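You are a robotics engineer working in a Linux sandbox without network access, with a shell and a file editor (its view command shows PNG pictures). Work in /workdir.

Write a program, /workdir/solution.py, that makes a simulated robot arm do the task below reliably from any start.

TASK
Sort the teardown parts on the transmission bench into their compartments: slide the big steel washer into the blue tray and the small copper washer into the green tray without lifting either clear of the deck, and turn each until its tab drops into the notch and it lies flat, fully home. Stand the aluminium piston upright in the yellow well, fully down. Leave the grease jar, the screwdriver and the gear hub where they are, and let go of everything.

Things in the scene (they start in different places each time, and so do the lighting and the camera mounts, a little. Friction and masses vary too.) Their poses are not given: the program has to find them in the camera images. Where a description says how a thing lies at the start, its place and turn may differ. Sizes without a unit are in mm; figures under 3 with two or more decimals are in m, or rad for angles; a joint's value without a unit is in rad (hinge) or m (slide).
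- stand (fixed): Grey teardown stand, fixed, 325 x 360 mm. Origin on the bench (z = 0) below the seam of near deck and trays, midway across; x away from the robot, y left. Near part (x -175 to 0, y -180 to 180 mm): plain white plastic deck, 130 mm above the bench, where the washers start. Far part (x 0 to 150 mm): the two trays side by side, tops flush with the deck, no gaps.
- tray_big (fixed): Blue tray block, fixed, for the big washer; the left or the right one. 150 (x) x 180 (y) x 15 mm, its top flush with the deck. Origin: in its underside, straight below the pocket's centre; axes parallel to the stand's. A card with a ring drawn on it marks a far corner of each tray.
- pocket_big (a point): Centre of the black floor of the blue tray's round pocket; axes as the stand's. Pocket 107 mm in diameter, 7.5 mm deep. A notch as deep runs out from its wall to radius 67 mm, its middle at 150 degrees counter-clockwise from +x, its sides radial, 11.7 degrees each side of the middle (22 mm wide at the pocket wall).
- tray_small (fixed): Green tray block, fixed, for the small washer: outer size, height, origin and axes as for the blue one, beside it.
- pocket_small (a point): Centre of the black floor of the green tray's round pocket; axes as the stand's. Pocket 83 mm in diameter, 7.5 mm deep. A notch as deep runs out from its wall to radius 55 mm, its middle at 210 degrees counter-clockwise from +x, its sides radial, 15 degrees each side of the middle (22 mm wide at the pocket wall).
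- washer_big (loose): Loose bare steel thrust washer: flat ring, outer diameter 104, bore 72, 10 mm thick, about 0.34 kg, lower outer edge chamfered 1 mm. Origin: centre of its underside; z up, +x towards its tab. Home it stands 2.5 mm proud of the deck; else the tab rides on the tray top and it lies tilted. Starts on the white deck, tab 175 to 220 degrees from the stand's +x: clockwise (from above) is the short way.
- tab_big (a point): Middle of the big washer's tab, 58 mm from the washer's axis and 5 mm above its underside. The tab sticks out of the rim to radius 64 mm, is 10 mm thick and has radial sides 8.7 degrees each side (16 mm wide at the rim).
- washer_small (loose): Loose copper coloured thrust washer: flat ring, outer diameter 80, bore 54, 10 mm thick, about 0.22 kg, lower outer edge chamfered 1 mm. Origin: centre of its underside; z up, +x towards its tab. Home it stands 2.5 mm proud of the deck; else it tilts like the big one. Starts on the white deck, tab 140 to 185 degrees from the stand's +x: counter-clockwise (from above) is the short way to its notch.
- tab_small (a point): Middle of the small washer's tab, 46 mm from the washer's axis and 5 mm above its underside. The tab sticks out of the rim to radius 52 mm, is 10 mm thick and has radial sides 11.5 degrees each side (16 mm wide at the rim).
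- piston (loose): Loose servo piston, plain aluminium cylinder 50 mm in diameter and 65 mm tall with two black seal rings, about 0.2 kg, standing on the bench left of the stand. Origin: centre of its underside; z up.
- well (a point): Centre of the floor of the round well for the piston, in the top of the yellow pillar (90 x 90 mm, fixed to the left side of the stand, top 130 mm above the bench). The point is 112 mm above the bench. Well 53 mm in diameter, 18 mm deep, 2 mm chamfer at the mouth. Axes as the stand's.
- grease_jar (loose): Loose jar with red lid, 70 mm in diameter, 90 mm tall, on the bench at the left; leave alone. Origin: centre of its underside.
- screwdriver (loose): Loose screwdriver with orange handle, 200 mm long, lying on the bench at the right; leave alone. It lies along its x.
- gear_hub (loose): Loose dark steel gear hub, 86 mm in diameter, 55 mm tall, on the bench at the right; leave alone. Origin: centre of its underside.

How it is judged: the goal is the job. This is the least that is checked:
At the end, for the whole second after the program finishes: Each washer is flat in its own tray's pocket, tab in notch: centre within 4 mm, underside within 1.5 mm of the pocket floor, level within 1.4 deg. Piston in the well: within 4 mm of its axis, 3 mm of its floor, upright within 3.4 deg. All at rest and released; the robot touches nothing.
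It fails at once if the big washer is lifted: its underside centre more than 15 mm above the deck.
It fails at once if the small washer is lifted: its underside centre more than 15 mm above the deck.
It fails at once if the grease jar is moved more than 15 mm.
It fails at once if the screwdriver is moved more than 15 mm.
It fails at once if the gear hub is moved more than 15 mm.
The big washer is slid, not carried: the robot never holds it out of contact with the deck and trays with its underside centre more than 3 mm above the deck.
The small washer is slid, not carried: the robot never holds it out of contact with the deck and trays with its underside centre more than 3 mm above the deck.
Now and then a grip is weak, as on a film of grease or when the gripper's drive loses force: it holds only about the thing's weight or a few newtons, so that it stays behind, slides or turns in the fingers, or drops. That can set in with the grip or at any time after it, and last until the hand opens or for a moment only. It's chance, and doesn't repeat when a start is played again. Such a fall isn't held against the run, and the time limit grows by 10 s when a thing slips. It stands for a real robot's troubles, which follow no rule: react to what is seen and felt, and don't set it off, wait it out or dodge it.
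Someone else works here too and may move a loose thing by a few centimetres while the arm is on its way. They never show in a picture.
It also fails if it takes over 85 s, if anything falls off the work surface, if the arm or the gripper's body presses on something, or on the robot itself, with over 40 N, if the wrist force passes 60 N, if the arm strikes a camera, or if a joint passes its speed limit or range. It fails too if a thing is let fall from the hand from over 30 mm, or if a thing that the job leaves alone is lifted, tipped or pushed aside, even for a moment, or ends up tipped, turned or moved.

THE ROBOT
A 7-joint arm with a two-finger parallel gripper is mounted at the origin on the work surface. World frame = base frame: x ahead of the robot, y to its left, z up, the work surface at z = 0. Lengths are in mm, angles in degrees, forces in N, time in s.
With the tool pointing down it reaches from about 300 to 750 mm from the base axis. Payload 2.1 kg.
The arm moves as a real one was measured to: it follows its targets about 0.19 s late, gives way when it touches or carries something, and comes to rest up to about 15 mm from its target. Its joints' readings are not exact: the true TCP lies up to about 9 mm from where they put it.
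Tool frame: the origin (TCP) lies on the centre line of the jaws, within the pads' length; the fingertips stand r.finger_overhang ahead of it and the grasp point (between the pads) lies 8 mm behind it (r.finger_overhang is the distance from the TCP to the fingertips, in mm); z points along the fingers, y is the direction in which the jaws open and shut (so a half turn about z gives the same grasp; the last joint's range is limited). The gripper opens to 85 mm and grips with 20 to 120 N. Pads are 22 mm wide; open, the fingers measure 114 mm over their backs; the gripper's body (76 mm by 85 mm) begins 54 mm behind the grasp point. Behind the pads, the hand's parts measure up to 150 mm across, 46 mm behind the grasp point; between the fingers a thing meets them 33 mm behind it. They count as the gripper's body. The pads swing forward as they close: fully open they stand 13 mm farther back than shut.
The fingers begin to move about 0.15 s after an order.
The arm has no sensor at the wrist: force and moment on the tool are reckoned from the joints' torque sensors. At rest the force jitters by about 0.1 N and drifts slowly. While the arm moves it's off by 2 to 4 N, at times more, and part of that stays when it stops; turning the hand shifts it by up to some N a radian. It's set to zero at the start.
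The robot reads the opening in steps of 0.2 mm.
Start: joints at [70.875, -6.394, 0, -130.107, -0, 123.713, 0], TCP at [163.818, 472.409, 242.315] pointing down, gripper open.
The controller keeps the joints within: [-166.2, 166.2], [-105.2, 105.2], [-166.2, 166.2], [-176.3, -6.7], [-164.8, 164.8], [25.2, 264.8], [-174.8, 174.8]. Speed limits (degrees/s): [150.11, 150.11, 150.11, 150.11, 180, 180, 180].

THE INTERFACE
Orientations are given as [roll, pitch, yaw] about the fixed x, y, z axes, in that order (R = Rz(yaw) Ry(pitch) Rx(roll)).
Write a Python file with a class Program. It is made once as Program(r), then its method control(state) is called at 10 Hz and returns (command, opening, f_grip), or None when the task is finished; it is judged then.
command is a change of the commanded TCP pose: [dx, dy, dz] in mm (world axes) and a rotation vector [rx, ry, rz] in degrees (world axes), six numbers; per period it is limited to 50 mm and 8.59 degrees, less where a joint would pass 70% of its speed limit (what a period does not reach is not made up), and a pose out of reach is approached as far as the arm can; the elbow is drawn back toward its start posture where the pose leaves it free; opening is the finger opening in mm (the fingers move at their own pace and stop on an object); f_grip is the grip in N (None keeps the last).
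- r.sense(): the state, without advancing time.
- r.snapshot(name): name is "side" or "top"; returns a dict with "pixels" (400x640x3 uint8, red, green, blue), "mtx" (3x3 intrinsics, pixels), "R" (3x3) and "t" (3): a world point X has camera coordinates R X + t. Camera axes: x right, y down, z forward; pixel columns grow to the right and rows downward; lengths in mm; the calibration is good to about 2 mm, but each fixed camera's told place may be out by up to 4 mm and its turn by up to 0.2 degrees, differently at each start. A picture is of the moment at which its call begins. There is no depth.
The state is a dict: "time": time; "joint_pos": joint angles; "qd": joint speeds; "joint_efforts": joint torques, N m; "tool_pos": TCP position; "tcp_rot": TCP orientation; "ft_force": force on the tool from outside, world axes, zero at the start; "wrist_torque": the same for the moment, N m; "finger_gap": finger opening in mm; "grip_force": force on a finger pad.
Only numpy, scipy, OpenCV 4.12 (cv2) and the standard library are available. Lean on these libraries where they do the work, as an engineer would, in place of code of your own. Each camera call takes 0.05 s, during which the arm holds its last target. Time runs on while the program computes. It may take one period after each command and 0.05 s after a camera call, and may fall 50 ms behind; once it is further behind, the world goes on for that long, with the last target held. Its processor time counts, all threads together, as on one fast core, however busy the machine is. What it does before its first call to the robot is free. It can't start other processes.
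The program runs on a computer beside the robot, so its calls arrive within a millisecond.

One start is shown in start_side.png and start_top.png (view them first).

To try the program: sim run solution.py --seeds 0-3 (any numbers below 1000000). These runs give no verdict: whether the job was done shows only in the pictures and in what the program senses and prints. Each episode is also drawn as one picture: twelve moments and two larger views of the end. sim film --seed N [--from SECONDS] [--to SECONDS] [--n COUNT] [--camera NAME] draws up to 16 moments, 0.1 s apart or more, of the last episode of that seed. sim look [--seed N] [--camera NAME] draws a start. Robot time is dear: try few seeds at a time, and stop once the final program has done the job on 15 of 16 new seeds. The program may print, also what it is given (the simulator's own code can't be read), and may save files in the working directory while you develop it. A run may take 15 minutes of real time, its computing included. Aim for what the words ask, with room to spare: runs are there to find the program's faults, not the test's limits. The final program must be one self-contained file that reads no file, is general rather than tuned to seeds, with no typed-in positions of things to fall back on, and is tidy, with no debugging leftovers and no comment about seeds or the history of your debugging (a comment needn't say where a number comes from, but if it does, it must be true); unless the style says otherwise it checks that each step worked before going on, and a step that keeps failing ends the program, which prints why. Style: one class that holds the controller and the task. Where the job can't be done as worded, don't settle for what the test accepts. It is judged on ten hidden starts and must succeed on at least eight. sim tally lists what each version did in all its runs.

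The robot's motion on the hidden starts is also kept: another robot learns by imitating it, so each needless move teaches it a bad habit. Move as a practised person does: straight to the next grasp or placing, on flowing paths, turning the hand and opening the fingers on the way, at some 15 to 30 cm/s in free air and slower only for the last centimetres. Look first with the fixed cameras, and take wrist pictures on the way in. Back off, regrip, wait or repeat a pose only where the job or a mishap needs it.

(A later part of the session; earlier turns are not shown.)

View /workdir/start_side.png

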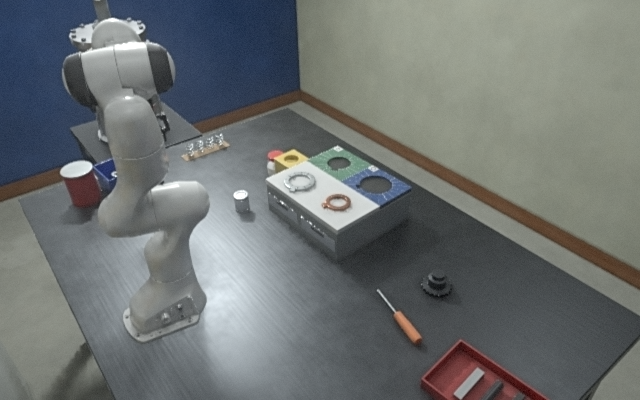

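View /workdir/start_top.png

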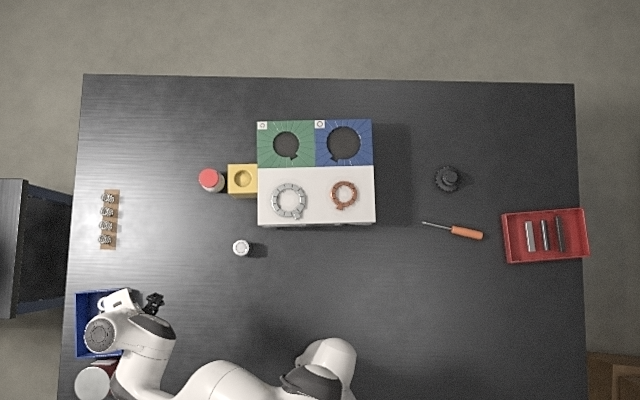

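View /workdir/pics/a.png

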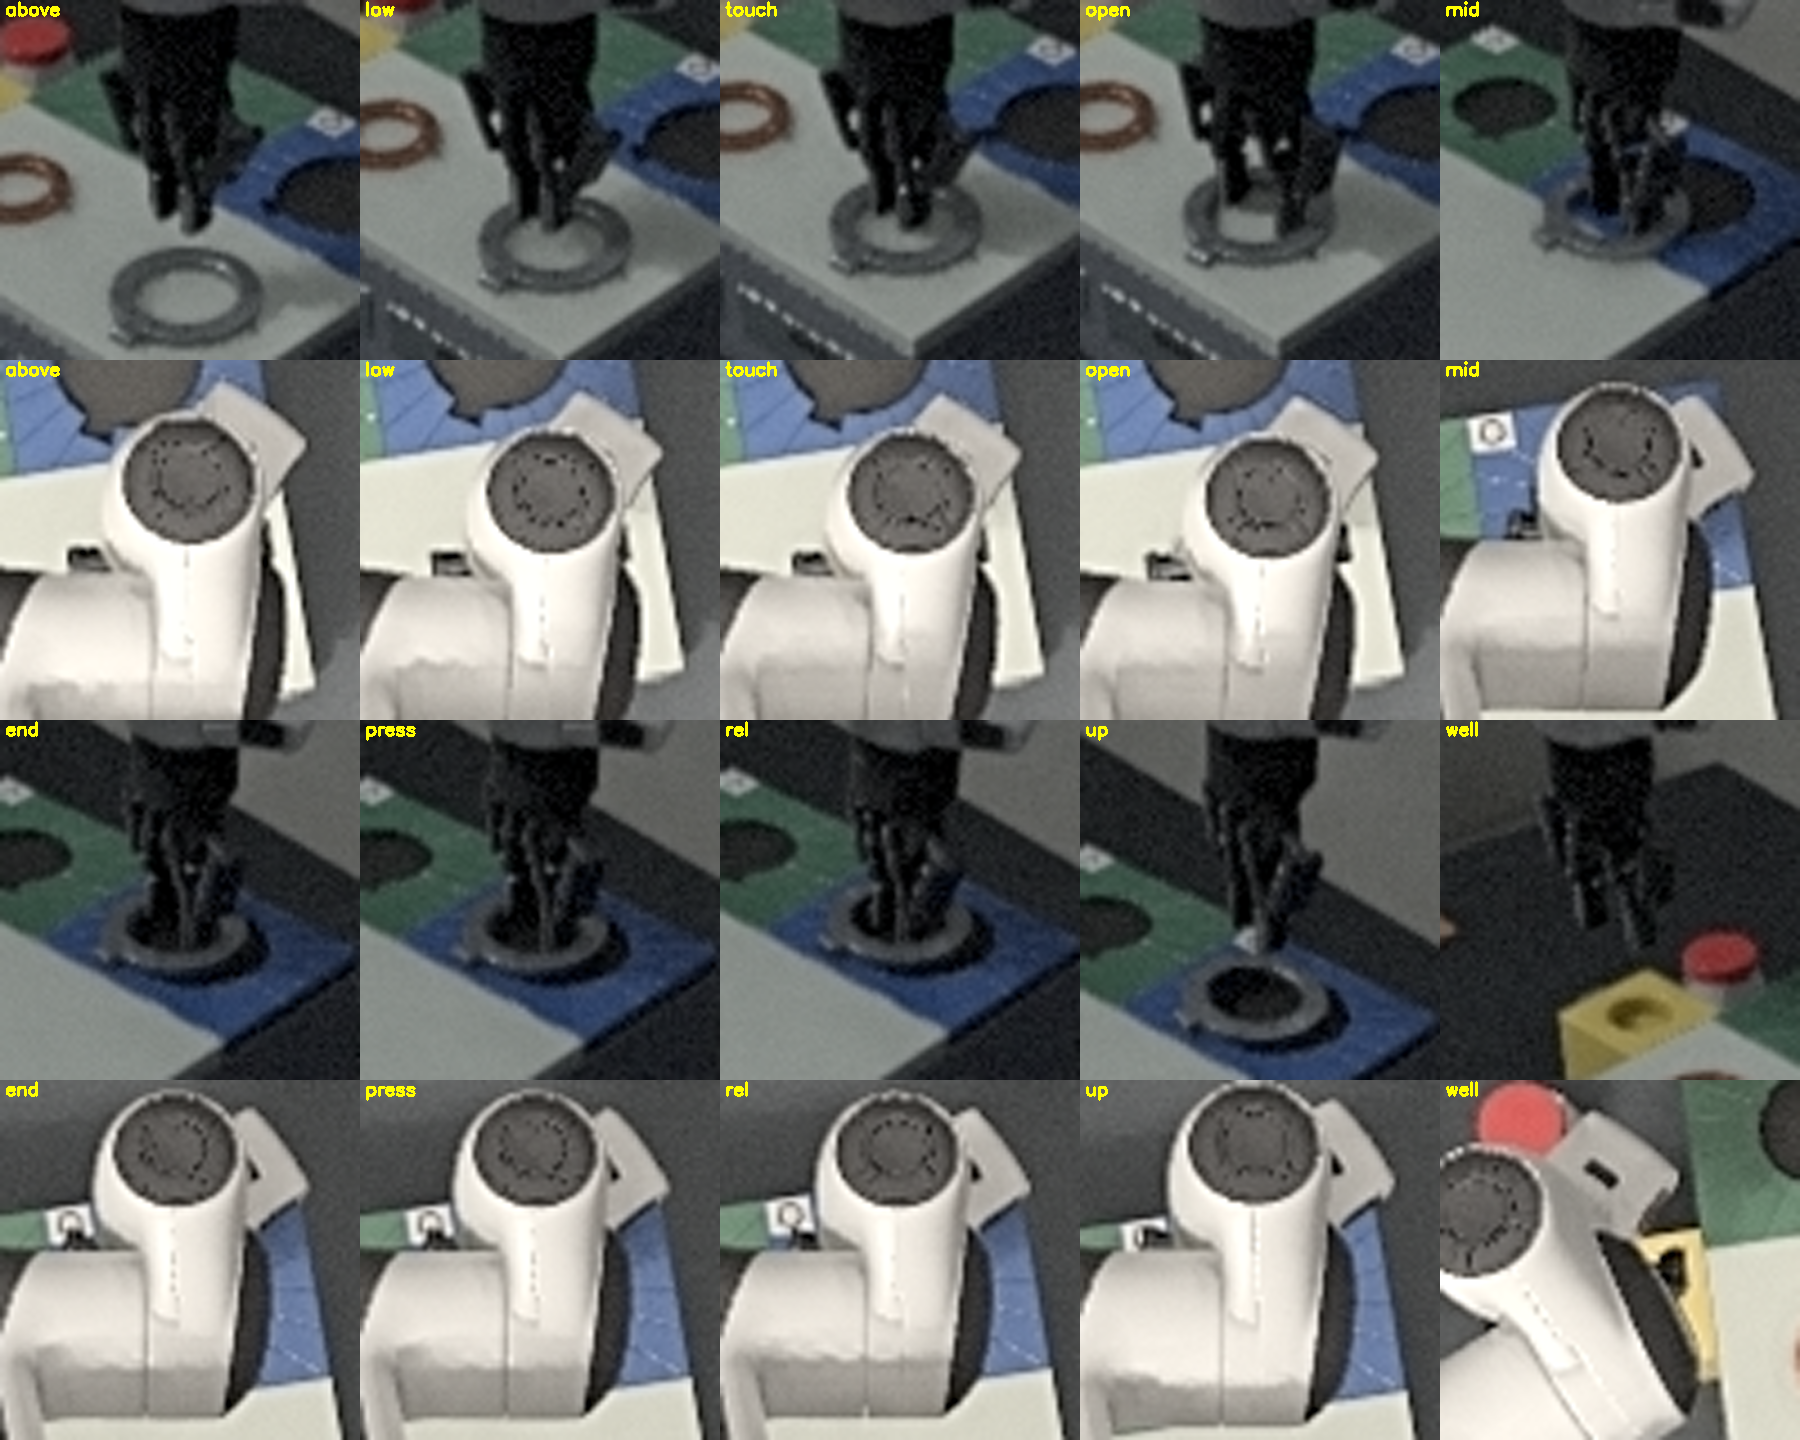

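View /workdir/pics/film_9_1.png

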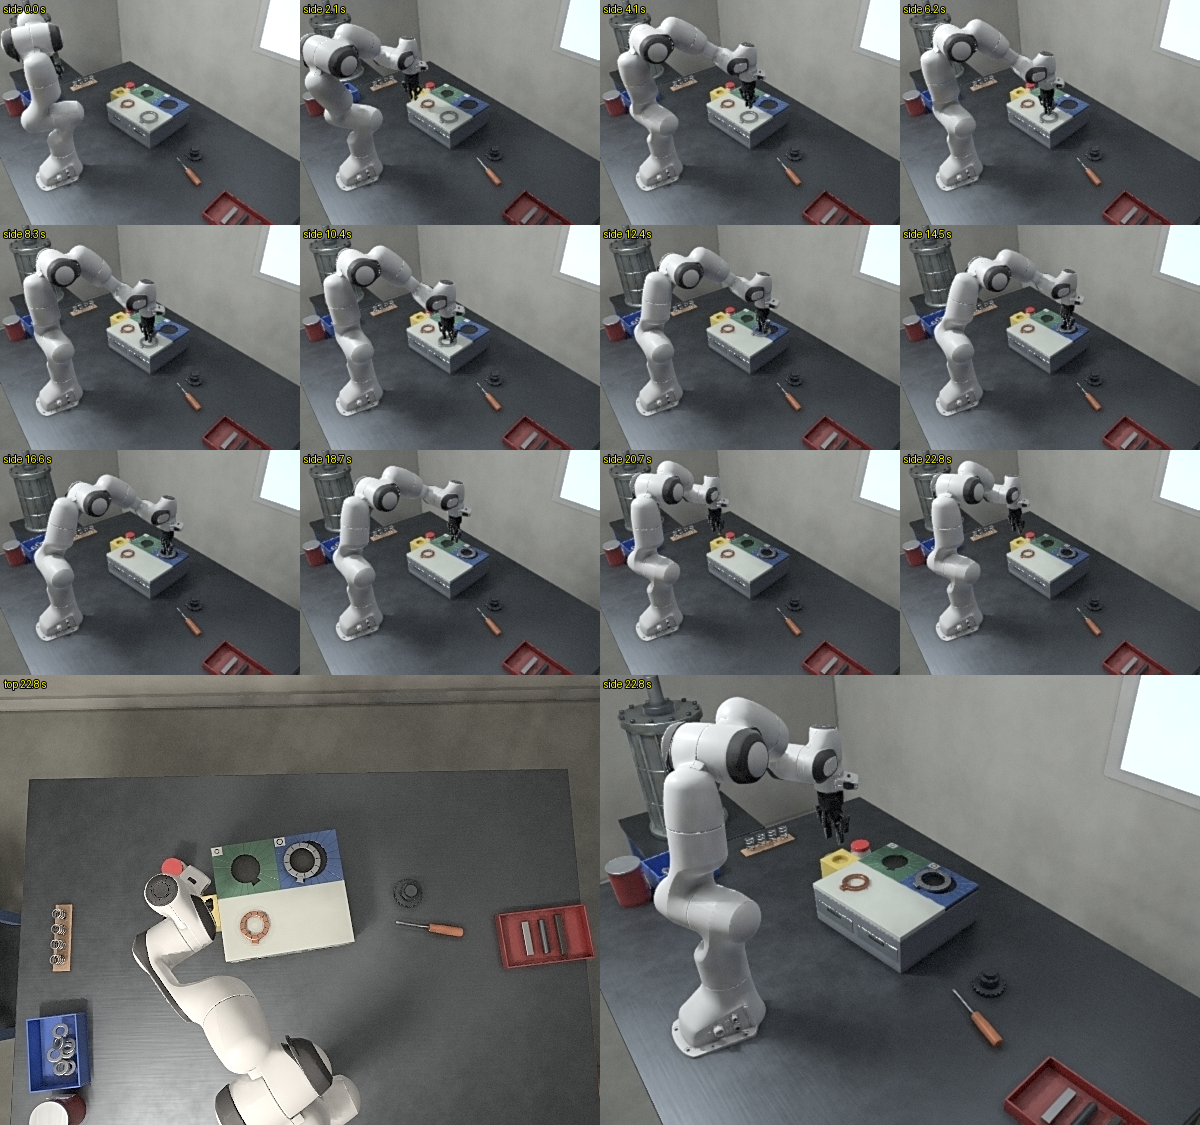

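```bash
cd /workdir; cp data/exp.pkl exp1.pkl; cat > dyn.py <<'E'
import pickle,numpy as np
from scipy.spatial.transform import Rotation as Rot
from scipy.optimize import least_squares
np.set_printoptions(precision=2,suppress=True,linewidth=200)
DH=[(0,.333,0),(0,0,-90),(0,.316,90),(.0825,0,90),(-.0825,.384,-90),(0,0,90),(.088,0,90)]
def frames(q):
    T=np.eye(4);F=[]
    for (a,d,al),t in zip(DH,np.radians(q)):
        ca,sa=np.cos(np.radians(al)),np.sin(np.radians(al));c,s=np.cos(t),np.sin(t)
        T=T@np.array([[c,-s,0,a],[s*ca,c*ca,-sa,-d*sa],[s*sa,c*sa,ca,d*ca],[0,0,0,1]]);F.append(T)
    return F
def jac(q,p):
    F=frames(q);return np.array([np.r_[np.cross(T[:3,2],p-T[:3,3]),T[:3,2]] for T in F]).T
if __name__=='__main__':
  L,P=pickle.load(open('exp1.pkl','rb'))
  for l in L[::50]:
    T=frames(l['joint_pos'])[-1];print(T[:3,:3].T@(l['tool_pos']/1e3-T[:3,3])*1e3,l['joint_pos'])
  rows=[]
  for i in range(3,len(L)-1):
    l=L[i]
    if l['tag'] not in('go','down','well','up') or (l['tag']=='up' and l['tool_pos'][2]<136):continue
    if L[i+1]['time']-L[i-2]['time']>.31:continue
    def err(m):
        cR=Rot.from_rotvec(m['bR'],degrees=True)*Rot.from_euler('xyz',[180,0,m['ref'][3]],degrees=True)
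        return np.r_[(m['cp']-l['tool_pos'])/1e3,(cR*Rot.from_euler('xyz',l['tcp_rot'],degrees=True).inv()).as_rotvec()]
    qd=np.radians(L[i+1]['joint_pos']-L[i-1]['joint_pos'])/.2
    qdd=np.radians(L[i+1]['joint_pos']+L[i-1]['joint_pos']-2*l['joint_pos'])/.01
    rows.append((err(L[i-1]),jac(l['joint_pos'],l['tool_pos']/1e3),qd,qdd,l['time']))
  W=np.array([1e3]*3+[200]*3)
  def res(x):
    o=[]
    for e,J,qd,qdd,_ in rows:
        K=np.diag([40,30,50,25,35,25,10.])+J.T@np.diag([x[7]*100]*3+[15]*3)@J
        D=np.diag([4,6,5,5,3,2,1.])+J.T@np.diag([37]*3+[2]*3)@J
        tau=x[:7]*np.tanh(qd/x[8]/100)+x[9]*D@qd
        o.append(W*(e-J@np.linalg.solve(K,tau)-x[10]*J@qd-x[11]*J@qdd-np.r_[x[12:15]/1e3,0,0,0]))
    return np.ravel(o)
  r=least_squares(res,[.5]*7+[4,1,1,0,0,0,0,0],loss='soft_l1');print(r.x,r.fun.reshape(-1,6).std(0))
  for a,b in zip(rows,r.fun.reshape(-1,6)):print('%.1f'%a[4],b,np.degrees(a[2]))
E
python3 dyn.py
```

```text
[  0.   -0.  269.4] [  70.87   -6.28    0.   -130.13    0.    123.72   -0.  ]
[  0.   -0.  269.4] [   7.97   -3.94  -13.04 -139.83   -0.94  135.89  -12.12]
[  0.   -0.  269.4] [  -2.05    0.31   -2.85 -139.82    0.14  140.42  -11.21]
[ -0.   -0.  269.4] [  -0.84   24.64   -0.24 -104.5     0.41  129.03    9.96]
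[ -0.   -0.  269.4] [  22.36    7.88    7.94 -119.19   -2.08  127.28   24.07]
[ 0.    0.81  0.71  0.9   0.92  1.02  0.3   3.01  0.    1.01  0.05  0.02 -0.55 -1.31  3.51] [2.25 2.75 1.72 1.03 1.23 0.77]
0.4 [ 2.18  1.04 -0.01  1.27 -0.95 -1.52] [-1.09 -0.23 -1.89 -2.22 -0.    0.    0.  ]
0.5 [ 1.82  0.4   1.17  2.39 -1.46  0.37] [-3.3  -2.03 -3.69 -5.18  0.    0.    0.05]
0.6 [ 0.18 -1.9   2.63 -0.05 -0.91  0.56] [-5.97 -6.19 -5.53 -9.45 -0.    0.04  0.37]
0.7 [-0.45 -2.39  1.23 -0.59 -1.19  0.57] [ -8.58 -11.5   -7.18 -14.08  -0.     0.65   0.77]
0.8 [-2.28 -1.59 -0.29  0.11  1.05 -0.5 ] [-11.04 -16.59  -8.56 -18.33  -0.75   1.67   1.17]
0.9 [-3.27 -0.64 -1.55  0.11  1.28 -0.57] [-13.43 -20.63  -9.7  -21.63  -2.9    2.32   1.79]
1.0 [-3.48  0.1  -2.4  -0.15  1.06 -0.57] [-15.86 -23.27 -10.65 -23.74  -5.3    2.55   2.22]
1.1 [-3.48  0.74 -2.82 -0.41  0.87 -0.56] [-18.41 -24.41 -11.48 -24.55  -7.04   2.6    2.02]
1.2 [-3.22  1.1  -2.85 -0.66  0.73 -0.6 ] [-21.02 -24.09 -12.28 -24.1   -8.32   2.58   1.27]
1.3 [-2.75  1.15 -2.64 -0.87  0.66 -0.23] [-23.59 -22.48 -13.05 -22.48  -9.28   2.57   0.39]
1.4 [-2.31  0.99 -2.32 -1.24  0.44 -0.76] [-25.9  -19.76 -13.72 -19.86 -10.01   2.65   0.  ]
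1.5 [-1.38  0.21 -1.98 -1.42  0.47 -0.13] [-27.76 -16.12 -14.23 -16.47 -10.46   2.88   0.  ]
1.6 [-0.75 -0.57 -1.73 -1.82  0.32 -0.9 ] [-29.04 -11.74 -14.56 -12.49 -10.48   3.26  -0.11]
1.7 [ 0.29 -2.02 -1.53 -1.99  0.36 -1.35] [-29.72  -6.78 -14.77  -8.13  -9.76   3.78  -1.91]
1.8 [ 1.7  -3.02 -2.42 -2.63  0.66 -1.46] [-29.82  -2.15 -14.98  -3.85  -8.23   4.26  -5.35]
1.9 [ 1.87 -4.61  1.34 -1.67 -0.15 -1.28] [-29.32   0.68 -15.13  -0.93  -6.42   4.96  -8.09]
2.0 [ 0.78 -5.7  -0.93 -1.14 -0.82 -1.05] [-28.36   3.35 -14.91   0.8   -4.51   6.26  -9.59]
2.1 [ 1.53 -6.41 -1.79 -1.32 -0.66 -1.03] [-26.76   8.27 -14.11   4.33  -2.22   6.74 -10.28]
2.2 [ 0.79 -5.86 -2.36 -0.21 -0.03 -1.39] [-24.46  14.34 -12.84   9.95  -0.47   5.93 -10.07]
2.3 [ 0.24 -5.28 -2.24 -0.33 -0.44 -0.94] [-21.95  19.81 -11.31  15.15  -0.     4.9   -8.95]
2.4 [-0.18 -4.49 -1.69 -1.09 -1.17 -0.13] [-19.62  23.73  -9.6   18.87   0.1    3.79  -7.48]
2.5 [-0.08 -3.92 -1.01 -0.91 -1.46  0.16] [-17.75  25.85  -7.62  20.95   2.48   2.64  -6.87]
2.6 [-0.25 -3.07 -0.29 -0.4  -1.55  0.07] [-16.35  26.28  -5.4   21.62   6.95   1.49  -7.35]
2.7 [-0.65 -1.7   0.49  0.5  -1.44 -0.02] [-15.27  25.21  -3.16  21.09  10.06   0.5   -7.66]
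2.8 [-1.26 -0.49  1.27  1.02 -1.09 -0.07] [-14.23  22.84  -1.15  19.36  10.98   0.04  -7.26]
2.9 [ 0.83  1.49 -0.27  1.36 -4.17  0.09] [-12.54  19.39  -0.11  16.61  10.35  -0.    -6.53]
3.0 [ 0.33  0.75  0.42  2.04 -4.03 -0.32] [-10.22  15.12   0.08  13.07   8.69  -0.    -5.69]
3.5 [ 0.41  0.57 -0.01  0.34 -1.63  0.31] [-6.15 -0.    8.1  -0.    1.12 -0.   -0.1 ]
3.6 [-1.59  1.13  0.44  0.64 -1.61  0.42] [-6.71 -0.    8.45  0.    1.01 -0.   -0.43]
3.7 [-3.92  1.69  1.18  0.95 -1.09  0.52] [-6.95 -0.    8.13  0.    0.98 -0.   -0.87]
3.8 [-1.28  1.45  0.84  0.09  1.02  0.52] [-7.03 -0.13  7.64 -0.11  0.99  0.   -1.21]
3.9 [-1.43  1.5   1.07  0.08  0.99  0.55] [-6.99 -0.81  7.17 -0.79  0.98  0.   -1.36]
4.0 [-1.16  1.45  0.81 -0.02  0.94  0.54] [-6.85 -1.98  6.79 -1.93  0.91  0.   -1.33]
4.1 [-1.14  1.44  0.51 -0.1   1.25  0.53] [-6.66 -2.99  6.47 -2.8   0.83  0.   -1.2 ]
4.2 [-0.44  1.31 -0.29 -0.21  0.67  0.5 ] [-6.43 -3.49  6.22 -3.16  0.78 -0.   -1.05]
4.3 [-0.08  1.2  -0.85 -0.31  0.74  0.47] [-6.16 -3.37  5.98 -3.15  0.82 -0.   -0.94]
4.4 [ 0.84  1.03 -1.28 -0.42  0.5   0.42] [-5.87 -2.52  5.71 -3.06  1.03  0.   -0.98]
4.5 [ 3.26  0.7  -2.06 -0.6  -1.11  0.35] [-5.57 -1.06  5.41 -3.12  1.36  0.   -1.16]
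4.6 [ 3.57  0.1  -2.48 -0.88  1.55  0.25] [-5.25 -0.12  5.11 -3.83  1.64  0.94 -1.33]
4.7 [ 0.87  0.09  0.68 -0.26  0.77  0.21] [-4.96  0.15  4.82 -5.32  1.81  4.42 -1.44]
4.8 [ 2.09 -0.07 -0.09 -0.37  0.53  0.19] [-4.76  1.38  4.57 -6.19  1.96  8.59 -1.54]
4.9 [ 2.51 -0.08  0.45 -0.28  0.03  0.19] [-4.63  4.04  4.41 -5.6   2.12 11.04 -1.64]
5.0 [ 2.57 -0.05  1.34 -0.13 -0.44  0.2 ] [-4.49  6.83  4.33 -4.08  2.19 11.77 -1.62]
5.1 [ 2.46  0.05  2.31  0.04 -0.79  0.21] [-4.35  8.5   4.3  -2.2   2.02 10.83 -1.4 ]
5.2 [ 2.79  0.1   3.61  0.09 -0.85  0.24] [-4.24  8.43  4.28 -0.63  1.6   8.66 -1.02]
5.3 [ 2.97  0.1   4.15  0.08 -0.92  0.26] [-4.15  6.53  4.22 -0.01  1.02  6.01 -0.56]
5.4 [ 1.14  0.27  2.87  0.11 -1.02  0.29] [-4.07  3.69  4.11  0.    0.5   3.43 -0.21]
5.5 [ 0.09  0.43  2.18  0.1  -0.94  0.32] [-3.98  1.22  3.95  0.01  0.19  1.44 -0.05]
5.6 [-0.52  0.63  3.19  0.19 -1.16  0.36] [-3.89  0.11  3.79  0.1   0.1   0.43 -0.05]
17.3 [-4.47 -1.93  2.57  0.89 -0.28  0.26] [-0.12 -5.38 -0.03  0.43 -0.09 -2.44  0.  ]
17.4 [-4.01 -2.99  0.53  0.48 -0.44 -0.15] [-0.05 -8.72 -0.    2.19 -0.29 -8.76 -0.  ]
17.5 [-4.69 -2.98 -1.86  0.46  0.64  0.  ] [ -0.   -10.73   0.     4.55  -0.45 -14.71  -0.  ]
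17.6 [-4.4  -3.05 -3.58  0.65  1.24  0.94] [ -0.   -11.04  -0.     5.9   -0.47 -16.98   0.  ]
17.7 [-3.67 -3.19 -4.47  0.75  1.47  1.45] [ -0.    -9.65   0.     5.91  -0.43 -15.96   0.  ]
18.2 [-3.2   3.8  -0.1  -0.27  0.06  0.14] [ 0.74 -0.    1.59 -0.74 -0.19 -0.8  -0.43]
18.3 [-1.84  2.33  0.47 -0.73 -1.75 -1.57] [ 3.07 -0.4   3.5  -3.1  -0.33 -0.07 -0.09]
18.4 [-4.11 -0.16  3.42 -0.57 -0.16 -0.35] [ 6.45 -2.37  5.13 -7.08 -0.45  0.    0.01]
18.5 [-3.1  -1.5   2.27 -0.61 -1.77  0.19] [  9.59  -6.     6.47 -11.54  -0.71   0.     1.62]
18.6 [-5.02 -2.6   2.08 -0.58  0.53  0.51] [ 12.04  -9.97   7.63 -15.37  -1.34   0.85   5.62]
18.7 [-5.27 -3.62  0.53 -0.68  1.15  0.12] [ 13.82 -13.19   8.54 -18.45  -1.93   3.59   9.54]
18.8 [-3.85 -4.09 -0.31 -0.62  0.76 -0.16] [ 15.01 -15.03   9.12 -20.37  -2.18   6.41  11.89]
18.9 [-2.5  -4.11 -0.74 -0.52  0.56 -0.33] [ 15.67 -15.35   9.41 -20.7   -2.23   7.63  13.1 ]
19.0 [-1.32 -3.75 -0.79 -0.41  0.47 -0.41] [ 15.93 -14.37   9.46 -19.57  -2.12   7.78  13.48]
19.1 [-0.4  -3.15 -0.62 -0.28  0.46 -0.45] [ 15.92 -12.43   9.26 -17.25  -1.95   7.23  13.3 ]
19.2 [ 0.31 -2.45 -0.27 -0.16  0.47 -0.43] [ 15.73  -9.9    8.8  -14.14  -1.76   6.25  12.76]
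19.3 [ 0.79 -1.78  0.08 -0.07  0.52 -0.42] [ 15.37  -7.14   8.1  -10.63  -1.58   5.06  11.96]
19.4 [ 1.09 -1.09  0.46  0.    0.56 -0.36] [14.81 -4.45  7.14 -7.07 -1.43  3.8  10.94]
19.5 [ 1.29 -0.64  0.76  0.03  0.61 -0.32] [14.02 -2.04  5.94 -3.81 -1.28  2.59  9.72]
19.6 [ 2.03  0.2   0.35  0.08  0.8  -0.24] [12.95 -0.47  4.48 -1.37 -1.08  1.54  8.26]
19.7 [ 1.77  0.35  2.66  0.18  0.36 -0.18] [11.54 -0.    2.83 -0.22 -0.77  0.88  6.57]
19.8 [ 0.78 -0.17  1.49  0.33  0.02 -0.15] [ 9.72 -0.    1.13 -0.   -0.39  0.67  4.69]
19.9 [ 2.11 -0.38  1.96  0.44  0.13 -0.34] [ 6.91  0.    0.14 -0.   -0.09  0.56  2.76]
20.0 [ 2.31  0.32  0.49 -1.85 -1.06  1.09] [ 3.32 -0.   -0.    0.   -0.    0.46  1.03]
20.1 [ 2.4   2.9   0.76 -1.3  -0.5   1.99] [ 0.84 -0.   -0.59  0.   -0.    0.4   0.12]
20.2 [ 3.2   4.86  1.11 -1.65 -0.49  0.59] [ 0.56  0.   -2.16 -0.   -0.    0.36  0.  ]
20.3 [ 2.4   4.47  0.4  -1.1  -0.45  0.94] [ 1.34  0.   -3.46  0.01 -0.    0.28  0.  ]
20.4 [ 1.21  4.05 -1.21 -0.93 -0.42  0.41] [ 1.99 -0.   -3.73  0.15 -0.    0.12 -0.  ]
20.5 [ 0.95  3.78 -0.34 -0.26 -2.58  0.55] [ 2.47  0.08 -3.51  0.52  0.    0.01 -0.  ]
20.6 [ 1.56  3.96 -1.1   0.57 -3.06  1.51] [ 2.78  0.48 -3.19  1.06  0.    0.    0.  ]
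20.7 [ 1.79  4.55 -1.43  1.86 -3.3   1.49] [ 2.9   1.13 -2.91  1.56 -0.   -0.    0.  ]
20.8 [ 1.14  4.7  -0.91  2.12 -2.67  1.31] [ 2.85  1.67 -2.72  1.83 -0.   -0.    0.  ]
20.9 [ 0.12  4.39 -0.02  1.71 -1.61  1.54] [ 2.72  1.92 -2.57  1.87 -0.    0.   -0.  ]
21.0 [-0.28  4.57  0.14  1.74 -1.44  1.64] [ 2.55  1.87 -2.47  1.71  0.    0.   -0.  ]
21.1 [-0.01  4.98 -0.4   2.47 -1.9   2.02] [ 2.38  1.59 -2.36  1.44  0.   -0.   -0.  ]
21.2 [-1.    5.33 -0.03  3.02 -0.74  1.39] [ 2.22  1.18 -2.26  1.1  -0.    0.   -0.01]
```

```bash
cd /workdir; cat > sur.py <<'E'
from dyn import *
MS=[4.97,.65,3.23,3.59,1.23,1.67,.74+1.1];CM=[(0,0,-.05),(0,-.03,0),(.03,.04,-.07),(-.05,.1,.03),(-.01,.04,-.04),(.06,-.01,-.01),(0,0,.13)];IN=[.02,.02,.03,.025,.025,.004,.008]
def kin(q):
    F=frames(np.degrees(q));p=F[-1][:3,3]+.2694*F[-1][:3,2];Z=np.array([T[:3,2] for T in F]);O=np.array([T[:3,3] for T in F])
    return F,p,np.vstack([np.cross(Z,p-O).T,Z.T]),Z,O
def mass(F,Z,O):
    M=np.zeros((7,7))
    for i in range(7):
        c=F[i][:3,:3]@CM[i]+O[i];Jv=np.cross(Z,c-O).T;Jv[:,i+1:]=0;Jw=Z.T.copy();Jw[:,i+1:]=0;M+=MS[i]*Jv.T@Jv+IN[i]*Jw.T@Jw
    return M
Q0=np.radians([70.875,-6.394,0,-130.107,0,123.713,0])
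class Arm:
    def __init__(s,x,q=Q0):
        s.x=x;s.q=q.copy();s.qd=np.zeros(7);s.qt=Q0.copy();s.qo=Q0.copy();F,s.p,*_=kin(Q0);s.R=F[-1][:3,:3];s.t=0;s.fext=lambda p,v:np.zeros(3)
    def cmd(s,d):
        s.p=s.p+d[:3]/1e3;s.R=Rot.from_rotvec(d[3:],degrees=True).as_matrix()@s.R;s.qo=s.qt.copy()
        for k in range(3):
            F,p,J,*_=kin(s.qt);e=np.r_[s.p-p,Rot.from_matrix(s.R@F[-1][:3,:3].T).as_rotvec()];P=np.linalg.pinv(J)
            s.qt=s.qt+P@e+(k==0)*s.x[8]*(np.eye(7)-P@J)@(Q0-s.qt)
    def run(s,T):
        x=s.x;dt=.01
        for i in range(int(round(T/dt))):
            if i%5==0:
                F,p,J,Z,O=kin(s.q);M=mass(F,Z,O)*x[13]+np.eye(7)*x[9]
                K=np.diag([40,30,50,25,35,25,10.])+J.T@np.diag([x[7]*100]*3+[15]*3)@J
                D=(np.diag([4,6,5,5,3,2,1.])+J.T@np.diag([37]*3+[2]*3)@J)*x[10];A=M+dt*D;Ai=np.linalg.inv(A)
            u=np.clip(((i+1)*dt)/max(x[11],1e-3),0,1);qt=s.qo+(s.qt-s.qo)*u
            b=M@s.qd+dt*(K@(qt-s.q)+J[2]*x[12]);f=getattr(s,'f',np.zeros(7));v=Ai@(b+f)
            for it in range(3):
                for j in range(7):
                    n=min(max(f[j]-v[j]/Ai[j,j],-dt*x[j]),dt*x[j]);v=v+Ai[:,j]*(n-f[j]);f[j]=n
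            s.f=f;s.qd=v;s.q=s.q+dt*v;s.t+=dt
        s.qo=s.qt.copy()
    def state(s):
        F,p,*_=kin(s.q);return dict(time=s.t,joint_pos=np.degrees(s.q),qd=np.degrees(s.qd),tool_pos=p*1e3,tcp_rot=Rot.from_matrix(F[-1][:3,:3]).as_euler('xyz',degrees=True),ft_force=np.zeros(3))
if __name__=='__main__':
  L,P=pickle.load(open('exp1.pkl','rb'))
  cR=[Rot.from_rotvec(m['bR'],degrees=True)*Rot.from_euler('xyz',[180,0,m['ref'][3]],degrees=True) for m in L]
  def res(x):
    a=Arm(x,np.radians(L[0]['joint_pos']));o=[];pp=L[0]['tool_pos'];pR=Rot.from_euler('xyz',L[0]['tcp_rot'],degrees=True)
    for i in range(len(L)-1):
        l=L[i];a.cmd(np.r_[l['cp']-pp,(cR[i]*pR.inv()).as_rotvec(degrees=True)]);pp,pR=l['cp'],cR[i]
        if 7.15<l['time']<17.05: a.q=np.radians(L[i+1]['joint_pos']);a.qd*=0;continue
        a.run(L[i+1]['time']-l['time']);st=a.state()
        o.append(np.r_[st['tool_pos']-L[i+1]['tool_pos'],(st['joint_pos']-L[i+1]['joint_pos'])*2])
    return np.ravel(o)
  x0=np.array([.8,.8,.7,.9,.9,.8,.3,4,.04,.1,1,.05,-1,1])
  r=least_squares(res,x0,diff_step=2e-2,x_scale=abs(x0),max_nfev=14);print(r.x.round(3).tolist(),r.fun.reshape(-1,10).std(0),r.fun.reshape(-1,10).mean(0));np.save('sur.npy',r.x)
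E
time python3 sur.py
```

```text
/workdir/sur.py:28: RuntimeWarning: overflow encountered in matmul
  b=M@s.qd+dt*(K@(qt-s.q)+J[2]*x[12]);f=getattr(s,'f',np.zeros(7));v=Ai@(b+f)
/workdir/sur.py:28: RuntimeWarning: invalid value encountered in matmul
  b=M@s.qd+dt*(K@(qt-s.q)+J[2]*x[12]);f=getattr(s,'f',np.zeros(7));v=Ai@(b+f)
numpy/linalg/_linalg.py:2431: RuntimeWarning: invalid value encountered in det
  r = _umath_linalg.det(a, signature=signature)
Traceback (most recent call last):
  File "/workdir/sur.py", line 48, in <module>
    r=least_squares(res,x0,diff_step=2e-2,x_scale=abs(x0),max_nfev=14);print(r.x.round(3).tolist(),r.fun.reshape(-1,10).std(0),r.fun.reshape(-1,10).mean(0));np.save('sur.npy',r.x)
  File "/workdir/sur.py", line 44, in res
    a.run(L[i+1]['time']-l['time']);st=a.state()
                                       ~~~~~~~^^
  File "/workdir/sur.py", line 35, in state
    F,p,*_=kin(s.q);return dict(time=s.t,joint_pos=np.degrees(s.q),qd=np.degrees(s.qd),tool_pos=p*1e3,tcp_rot=Rot.from_matrix(F[-1][:3,:3]).as_euler('xyz',degrees=True),ft_force=np.zeros(3))
                                                                                                              ~~~~~~~~~~~~~~~^^^^^^^^^^^^^^
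  File "scipy/spatial/transform/_rotation.pyx", line 1159, in scipy.spatial.transform._rotation.Rotation.from_matrix
numpy.linalg.LinAlgError: SVD did not converge

real	0m42.928s
user	0m45.803s
sys	0m0.088s
```

```bash
cd /workdir; sed -i 's/r=least_squares(res,x0,diff_step=2e-2,x_scale=abs(x0),max_nfev=14)/r=least_squares(res,x0,bounds=([.1]*7+[2,0,.03,.4,.01,-5,.5],[2.5]*7+[9,.2,.6,2.5,.1,5,2]),diff_step=2e-2,x_scale=abs(x0),max_nfev=16)/' sur.py; time python3 sur.py
```

```text
[1.138, 0.259, 2.381, 0.946, 0.273, 0.715, 0.132, 5.926, 0.045, 0.044, 2.489, 0.084, -2.656, 1.595] [ 3.79  3.12  1.45 21.89  2.86 22.73  1.9   9.15  1.64  5.24] [  0.76   0.94   0.72  38.08  -0.05 -38.71   0.33   2.13  -0.65  -2.13]

real	1m14.615s
user	1m18.301s
sys	0m0.116s
```

```bash
cd /workdir; sed -i 's/@(Q0-s.qt)/@((Q0-s.qt)*[0,0,1,0,0,0,0])/; s/.3,4,.04,.1,1/.3,4,.1,.1,1/; s/\[9,.2,.6/[9,.4,.6/' sur.py; time python3 sur.py
```

```text
[1.01, 0.644, 1.173, 0.772, 1.247, 0.84, 0.199, 3.085, 0.08, 0.466, 1.427, 0.1, -2.202, 1.199] [1.81 1.58 1.02 0.59 0.55 0.82 0.54 0.71 0.46 0.74] [-0.72 -0.25  0.18  0.03 -0.35 -0.09 -0.34 -0.1  -0.05 -0.1 ]

real	0m48.209s
user	0m51.274s
sys	0m0.144s
```

```bash
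cd /workdir; cat > tune.py <<'E'
from sur import *
from multiprocessing import Pool
x0=np.load('sur.npy')
def trial(x,g,verbose=False):
    fs,eps,kp,ki,lag,kd,usen=g
    a=Arm(x);st=a.state();ref=np.r_[st['tool_pos'],st['tcp_rot'][2]];refs=[]
    for goal,T,w in(([478,-42,180,7],3,0),([478,-42,140,7],1.2,.6),([640,-9,140,-12],2,1),([643,-6,140,-12],.3,1),([640,-9,180,-12],.6,0),([400,350,130,40],2.5,0),([400,350,50,40],1.2,.6),([400,350,210,40],1.2,0),([520,250,200,40],1.2,0),([520,250,170,40],1.2,.6)):
        s=ref.copy();n=int(T*10)
        for i in range(1,n+1): u=i/n;ref=s+(np.array(goal)-s)*(u**3*(10-15*u+6*u*u));refs.append(ref)
        refs+= [ref]*int(w*10)
    cp=st['tool_pos'].copy();cR=Rot.from_euler('xyz',st['tcp_rot'],degrees=True);I=np.zeros(6);E=[];T=np.arange(len(refs))*.1;H=np.array(refs);X=[];eo=np.zeros(6)
    Rr=lambda y:Rot.from_euler('xyz',[180,0,y],degrees=True)
    for k,ref in enumerate(refs):
        st=a.state();R=Rot.from_euler('xyz',st['tcp_rot'],degrees=True);old=np.array([np.interp(k*.1-lag,T,H[:,i]) for i in range(4)])
        d=lambda r:np.r_[(r[:3]-st['tool_pos'])/1e3,(Rr(r[3])*R.inv()).as_rotvec()]
        e=d(old);J=jac(st['joint_pos'],st['tool_pos']/1e3);P=np.linalg.pinv(J)
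        want=P@d(ref)/lag+usen*(np.eye(7)-P@J)[:,2]*-np.radians(st['joint_pos'][2])*.8
        K=np.diag([40,30,50,25,35,25,10.])+J.T@np.diag([350]*3+[15]*3)@J
        I+=ki*e
        off=J@np.linalg.solve(K,fs*np.array([1,.7,1,.8,1,.8,.2])*np.tanh(want/eps))+kp*e+I+kd*(e-eo);eo=e
        p=ref[:3]+off[:3]*1e3;Rn=Rot.from_rotvec(off[3:])*Rr(ref[3])
        a.cmd(np.r_[p-cp,(Rn*cR.inv()).as_rotvec(degrees=True)]);cp,cR=p,Rn;a.run(.1)
        E.append(np.r_[e[:3]*1e3,np.degrees(e[3:])]);X.append(st['tool_pos'])
    E=np.array(E);sp=np.linalg.norm(np.gradient(H[:,:3],axis=0),axis=1);slow=np.convolve(sp,np.ones(4))[:len(sp)]<8
    if verbose:
        for k in range(len(E)):print(k,E[k],sp[k].round(1))
    return np.array([np.sqrt((E[:,:3]**2).sum(1).mean()),np.sqrt((E[slow,:3]**2).sum(1).mean()),np.linalg.norm(E[slow,:3],axis=1).max(),np.sqrt((E[slow,3:]**2).sum(1).mean()),np.sqrt((np.diff(X,3,axis=0)**2).sum(1).mean())])
def both(g):
    x1=x0.copy();x1[:7]*=.7;x1[10]=1;x1[9]=.2;x2=x0.copy();x2[:7]*=1.3
    return g,[trial(x,g) for x in(x0,x1,x2)]
if __name__=='__main__':
    G=[(0,.01,0,.2,.24,0,0)]+[(fs,eps,kp,ki,lag,kd,1) for fs in(.8,) for eps in(.01,.025) for kp,kd in((0,0),(.5,0),(.5,.8),(1,1.2)) for ki in(.08,.2) for lag in(.22,.28)]+[(.8,.015,.5,.1,.25,.8,0),(.8,.015,.5,.1,.25,.8,1),(0,.015,1,.2,.25,1.2,1)]
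    for g,r in Pool(4).map(both,G):print(g,*r)
E
OMP_NUM_THREADS=1 python3 tune.py
```

```text
(0, 0.01, 0, 0.2, 0.24, 0, 0) [ 8.36  6.8  13.85  0.72  1.07] [4.62 2.8  5.87 0.42 1.27] [ 8.95  7.16 14.83  0.82  1.1 ]
(0.8, 0.01, 0, 0.08, 0.22, 0, 1) [ 8.48  5.49 10.16  0.5   1.09] [3.98 2.33 6.65 0.23 1.28] [ 9.43  5.97 11.17  0.55  1.13]
(0.8, 0.01, 0, 0.08, 0.28, 0, 1) [4.52 2.77 6.62 0.38 1.  ] [ 7.96  4.62 12.95  0.55  1.2 ] [5.05 3.39 7.87 0.39 1.02]
(0.8, 0.01, 0, 0.2, 0.22, 0, 1) [ 7.9   5.94 13.49  0.53  1.21] [4.14 2.36 6.4  0.24 1.36] [ 8.65  6.61 14.24  0.59  1.25]
(0.8, 0.01, 0, 0.2, 0.28, 0, 1) [4.53 3.15 6.75 0.44 1.04] [ 6.04  3.49 11.43  0.46  1.18] [5.   3.59 7.66 0.49 1.11]
(0.8, 0.01, 0.5, 0.08, 0.22, 0, 1) [6.26 3.68 7.05 0.36 1.23] [3.06 1.59 4.83 0.17 1.36] [6.9  4.14 7.81 0.38 1.25]
(0.8, 0.01, 0.5, 0.08, 0.28, 0, 1) [3.29 1.9  3.62 0.31 1.06] [5.63 2.99 7.35 0.37 1.18] [3.69 2.37 5.02 0.34 1.1 ]
(0.8, 0.01, 0.5, 0.2, 0.22, 0, 1) [5.88 3.9  9.64 0.34 1.36] [3.15 1.73 5.4  0.17 1.44] [6.35 4.4  9.95 0.41 1.38]
(0.8, 0.01, 0.5, 0.2, 0.28, 0, 1) [3.22 1.95 3.86 0.3  1.09] [4.52 2.73 8.37 0.32 1.18] [3.59 2.4  4.84 0.36 1.17]
(0.8, 0.01, 0.5, 0.08, 0.22, 0.8, 1) [5.81 3.17 5.89 0.34 1.25] [2.63 1.34 3.42 0.15 1.42] [6.42 3.7  6.62 0.37 1.25]
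(0.8, 0.01, 0.5, 0.08, 0.28, 0.8, 1) [3.02 1.73 3.51 0.27 1.1 ] [5.52 2.89 7.   0.37 1.26] [3.35 2.14 4.71 0.32 1.12]
(0.8, 0.01, 0.5, 0.2, 0.22, 0.8, 1) [5.31 3.5  6.58 0.33 1.33] [2.58 1.37 3.7  0.15 1.46] [5.8  3.87 7.26 0.39 1.38]
(0.8, 0.01, 0.5, 0.2, 0.28, 0.8, 1) [2.9  1.79 3.6  0.28 1.12] [4.45 2.65 8.07 0.32 1.25] [3.19 2.11 4.65 0.33 1.17]
(0.8, 0.01, 1, 0.08, 0.22, 1.2, 1) [4.51 2.27 4.12 0.27 1.43] [2.13 0.99 2.24 0.13 1.77] [4.98 2.59 4.58 0.32 1.49]
(0.8, 0.01, 1, 0.08, 0.28, 1.2, 1) [2.36 1.33 2.17 0.22 1.23] [4.35 2.1  4.93 0.27 1.7 ] [2.6  1.6  3.05 0.29 1.27]
(0.8, 0.01, 1, 0.2, 0.22, 1.2, 1) [4.14 2.54 5.14 0.26 1.46] [2.09 0.97 2.3  0.13 1.88] [4.53 2.89 5.68 0.3  1.52]
(0.8, 0.01, 1, 0.2, 0.28, 1.2, 1) [2.25 1.31 2.59 0.21 1.26] [3.65 2.09 6.35 0.24 1.83] [2.5  1.55 3.12 0.27 1.32]
(0.8, 0.025, 0, 0.08, 0.22, 0, 1) [ 8.52  5.55 10.24  0.51  1.09] [4.01 2.37 6.71 0.27 1.27] [ 9.45  6.07 11.16  0.54  1.12]
(0.8, 0.025, 0, 0.08, 0.28, 0, 1) [4.56 2.89 6.9  0.38 1.01] [ 7.97  4.67 12.96  0.58  1.19] [5.07 3.47 7.91 0.41 1.02]
(0.8, 0.025, 0, 0.2, 0.22, 0, 1) [ 7.91  5.95 13.51  0.55  1.2 ] [4.17 2.36 6.42 0.28 1.35] [ 8.62  6.5  14.25  0.6   1.25]
(0.8, 0.025, 0, 0.2, 0.28, 0, 1) [4.53 3.18 6.74 0.47 1.05] [ 6.07  3.51 11.36  0.48  1.19] [5.01 3.59 7.7  0.49 1.11]
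(0.8, 0.025, 0.5, 0.08, 0.22, 0, 1) [6.26 3.74 6.9  0.37 1.23] [3.1  1.63 4.7  0.21 1.38] [6.91 4.22 7.73 0.38 1.25]
(0.8, 0.025, 0.5, 0.08, 0.28, 0, 1) [3.32 2.03 3.78 0.33 1.07] [5.64 3.   7.3  0.4  1.19] [3.7  2.47 5.2  0.36 1.11]
(0.8, 0.025, 0.5, 0.2, 0.22, 0, 1) [5.89 3.93 9.67 0.37 1.35] [3.19 1.73 5.26 0.21 1.47] [ 6.36  4.43 10.04  0.41  1.38]
(0.8, 0.025, 0.5, 0.2, 0.28, 0, 1) [3.23 2.07 3.98 0.33 1.1 ] [4.54 2.73 8.05 0.35 1.2 ] [3.6  2.49 4.7  0.37 1.17]
(0.8, 0.025, 0.5, 0.08, 0.22, 0.8, 1) [5.82 3.27 5.98 0.34 1.25] [2.66 1.45 3.52 0.19 1.42] [6.42 3.76 6.65 0.38 1.26]
(0.8, 0.025, 0.5, 0.08, 0.28, 0.8, 1) [3.06 1.86 3.61 0.3  1.11] [5.52 2.94 7.09 0.39 1.27] [3.37 2.27 4.85 0.35 1.13]
(0.8, 0.025, 0.5, 0.2, 0.22, 0.8, 1) [5.31 3.52 6.67 0.35 1.33] [2.61 1.44 3.74 0.19 1.48] [5.82 3.92 7.38 0.39 1.38]
(0.8, 0.025, 0.5, 0.2, 0.28, 0.8, 1) [2.93 1.92 3.71 0.29 1.13] [4.47 2.67 8.08 0.35 1.26] [3.21 2.21 4.7  0.33 1.17]
(0.8, 0.025, 1, 0.08, 0.22, 1.2, 1) [4.51 2.35 4.15 0.27 1.43] [2.14 1.15 2.6  0.16 1.86] [4.97 2.66 4.5  0.33 1.48]
(0.8, 0.025, 1, 0.08, 0.28, 1.2, 1) [2.4  1.45 2.29 0.25 1.23] [4.35 2.19 5.18 0.3  1.66] [2.64 1.72 3.08 0.32 1.27]
(0.8, 0.025, 1, 0.2, 0.22, 1.2, 1) [4.14 2.58 4.93 0.27 1.47] [2.09 1.12 2.67 0.15 1.96] [4.53 2.93 5.48 0.3  1.52]
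(0.8, 0.025, 1, 0.2, 0.28, 1.2, 1) [2.3  1.45 2.68 0.23 1.26] [3.65 2.15 6.51 0.27 1.68] [2.53 1.65 3.1  0.28 1.33]
(0.8, 0.015, 0.5, 0.1, 0.25, 0.8, 0) [3.84 2.33 4.35 0.24 1.23] [3.47 1.69 3.92 0.22 1.41] [4.37 2.72 5.23 0.31 1.24]
(0.8, 0.015, 0.5, 0.1, 0.25, 0.8, 1) [3.84 2.35 3.74 0.27 1.18] [3.46 1.86 4.32 0.25 1.32] [4.37 2.77 4.42 0.31 1.19]
(0, 0.015, 1, 0.2, 0.25, 1.2, 1) [3.78 2.59 4.8  0.35 1.41] [2.4  1.4  3.14 0.26 1.95] [4.17 2.81 5.53 0.4  1.5 ]
```

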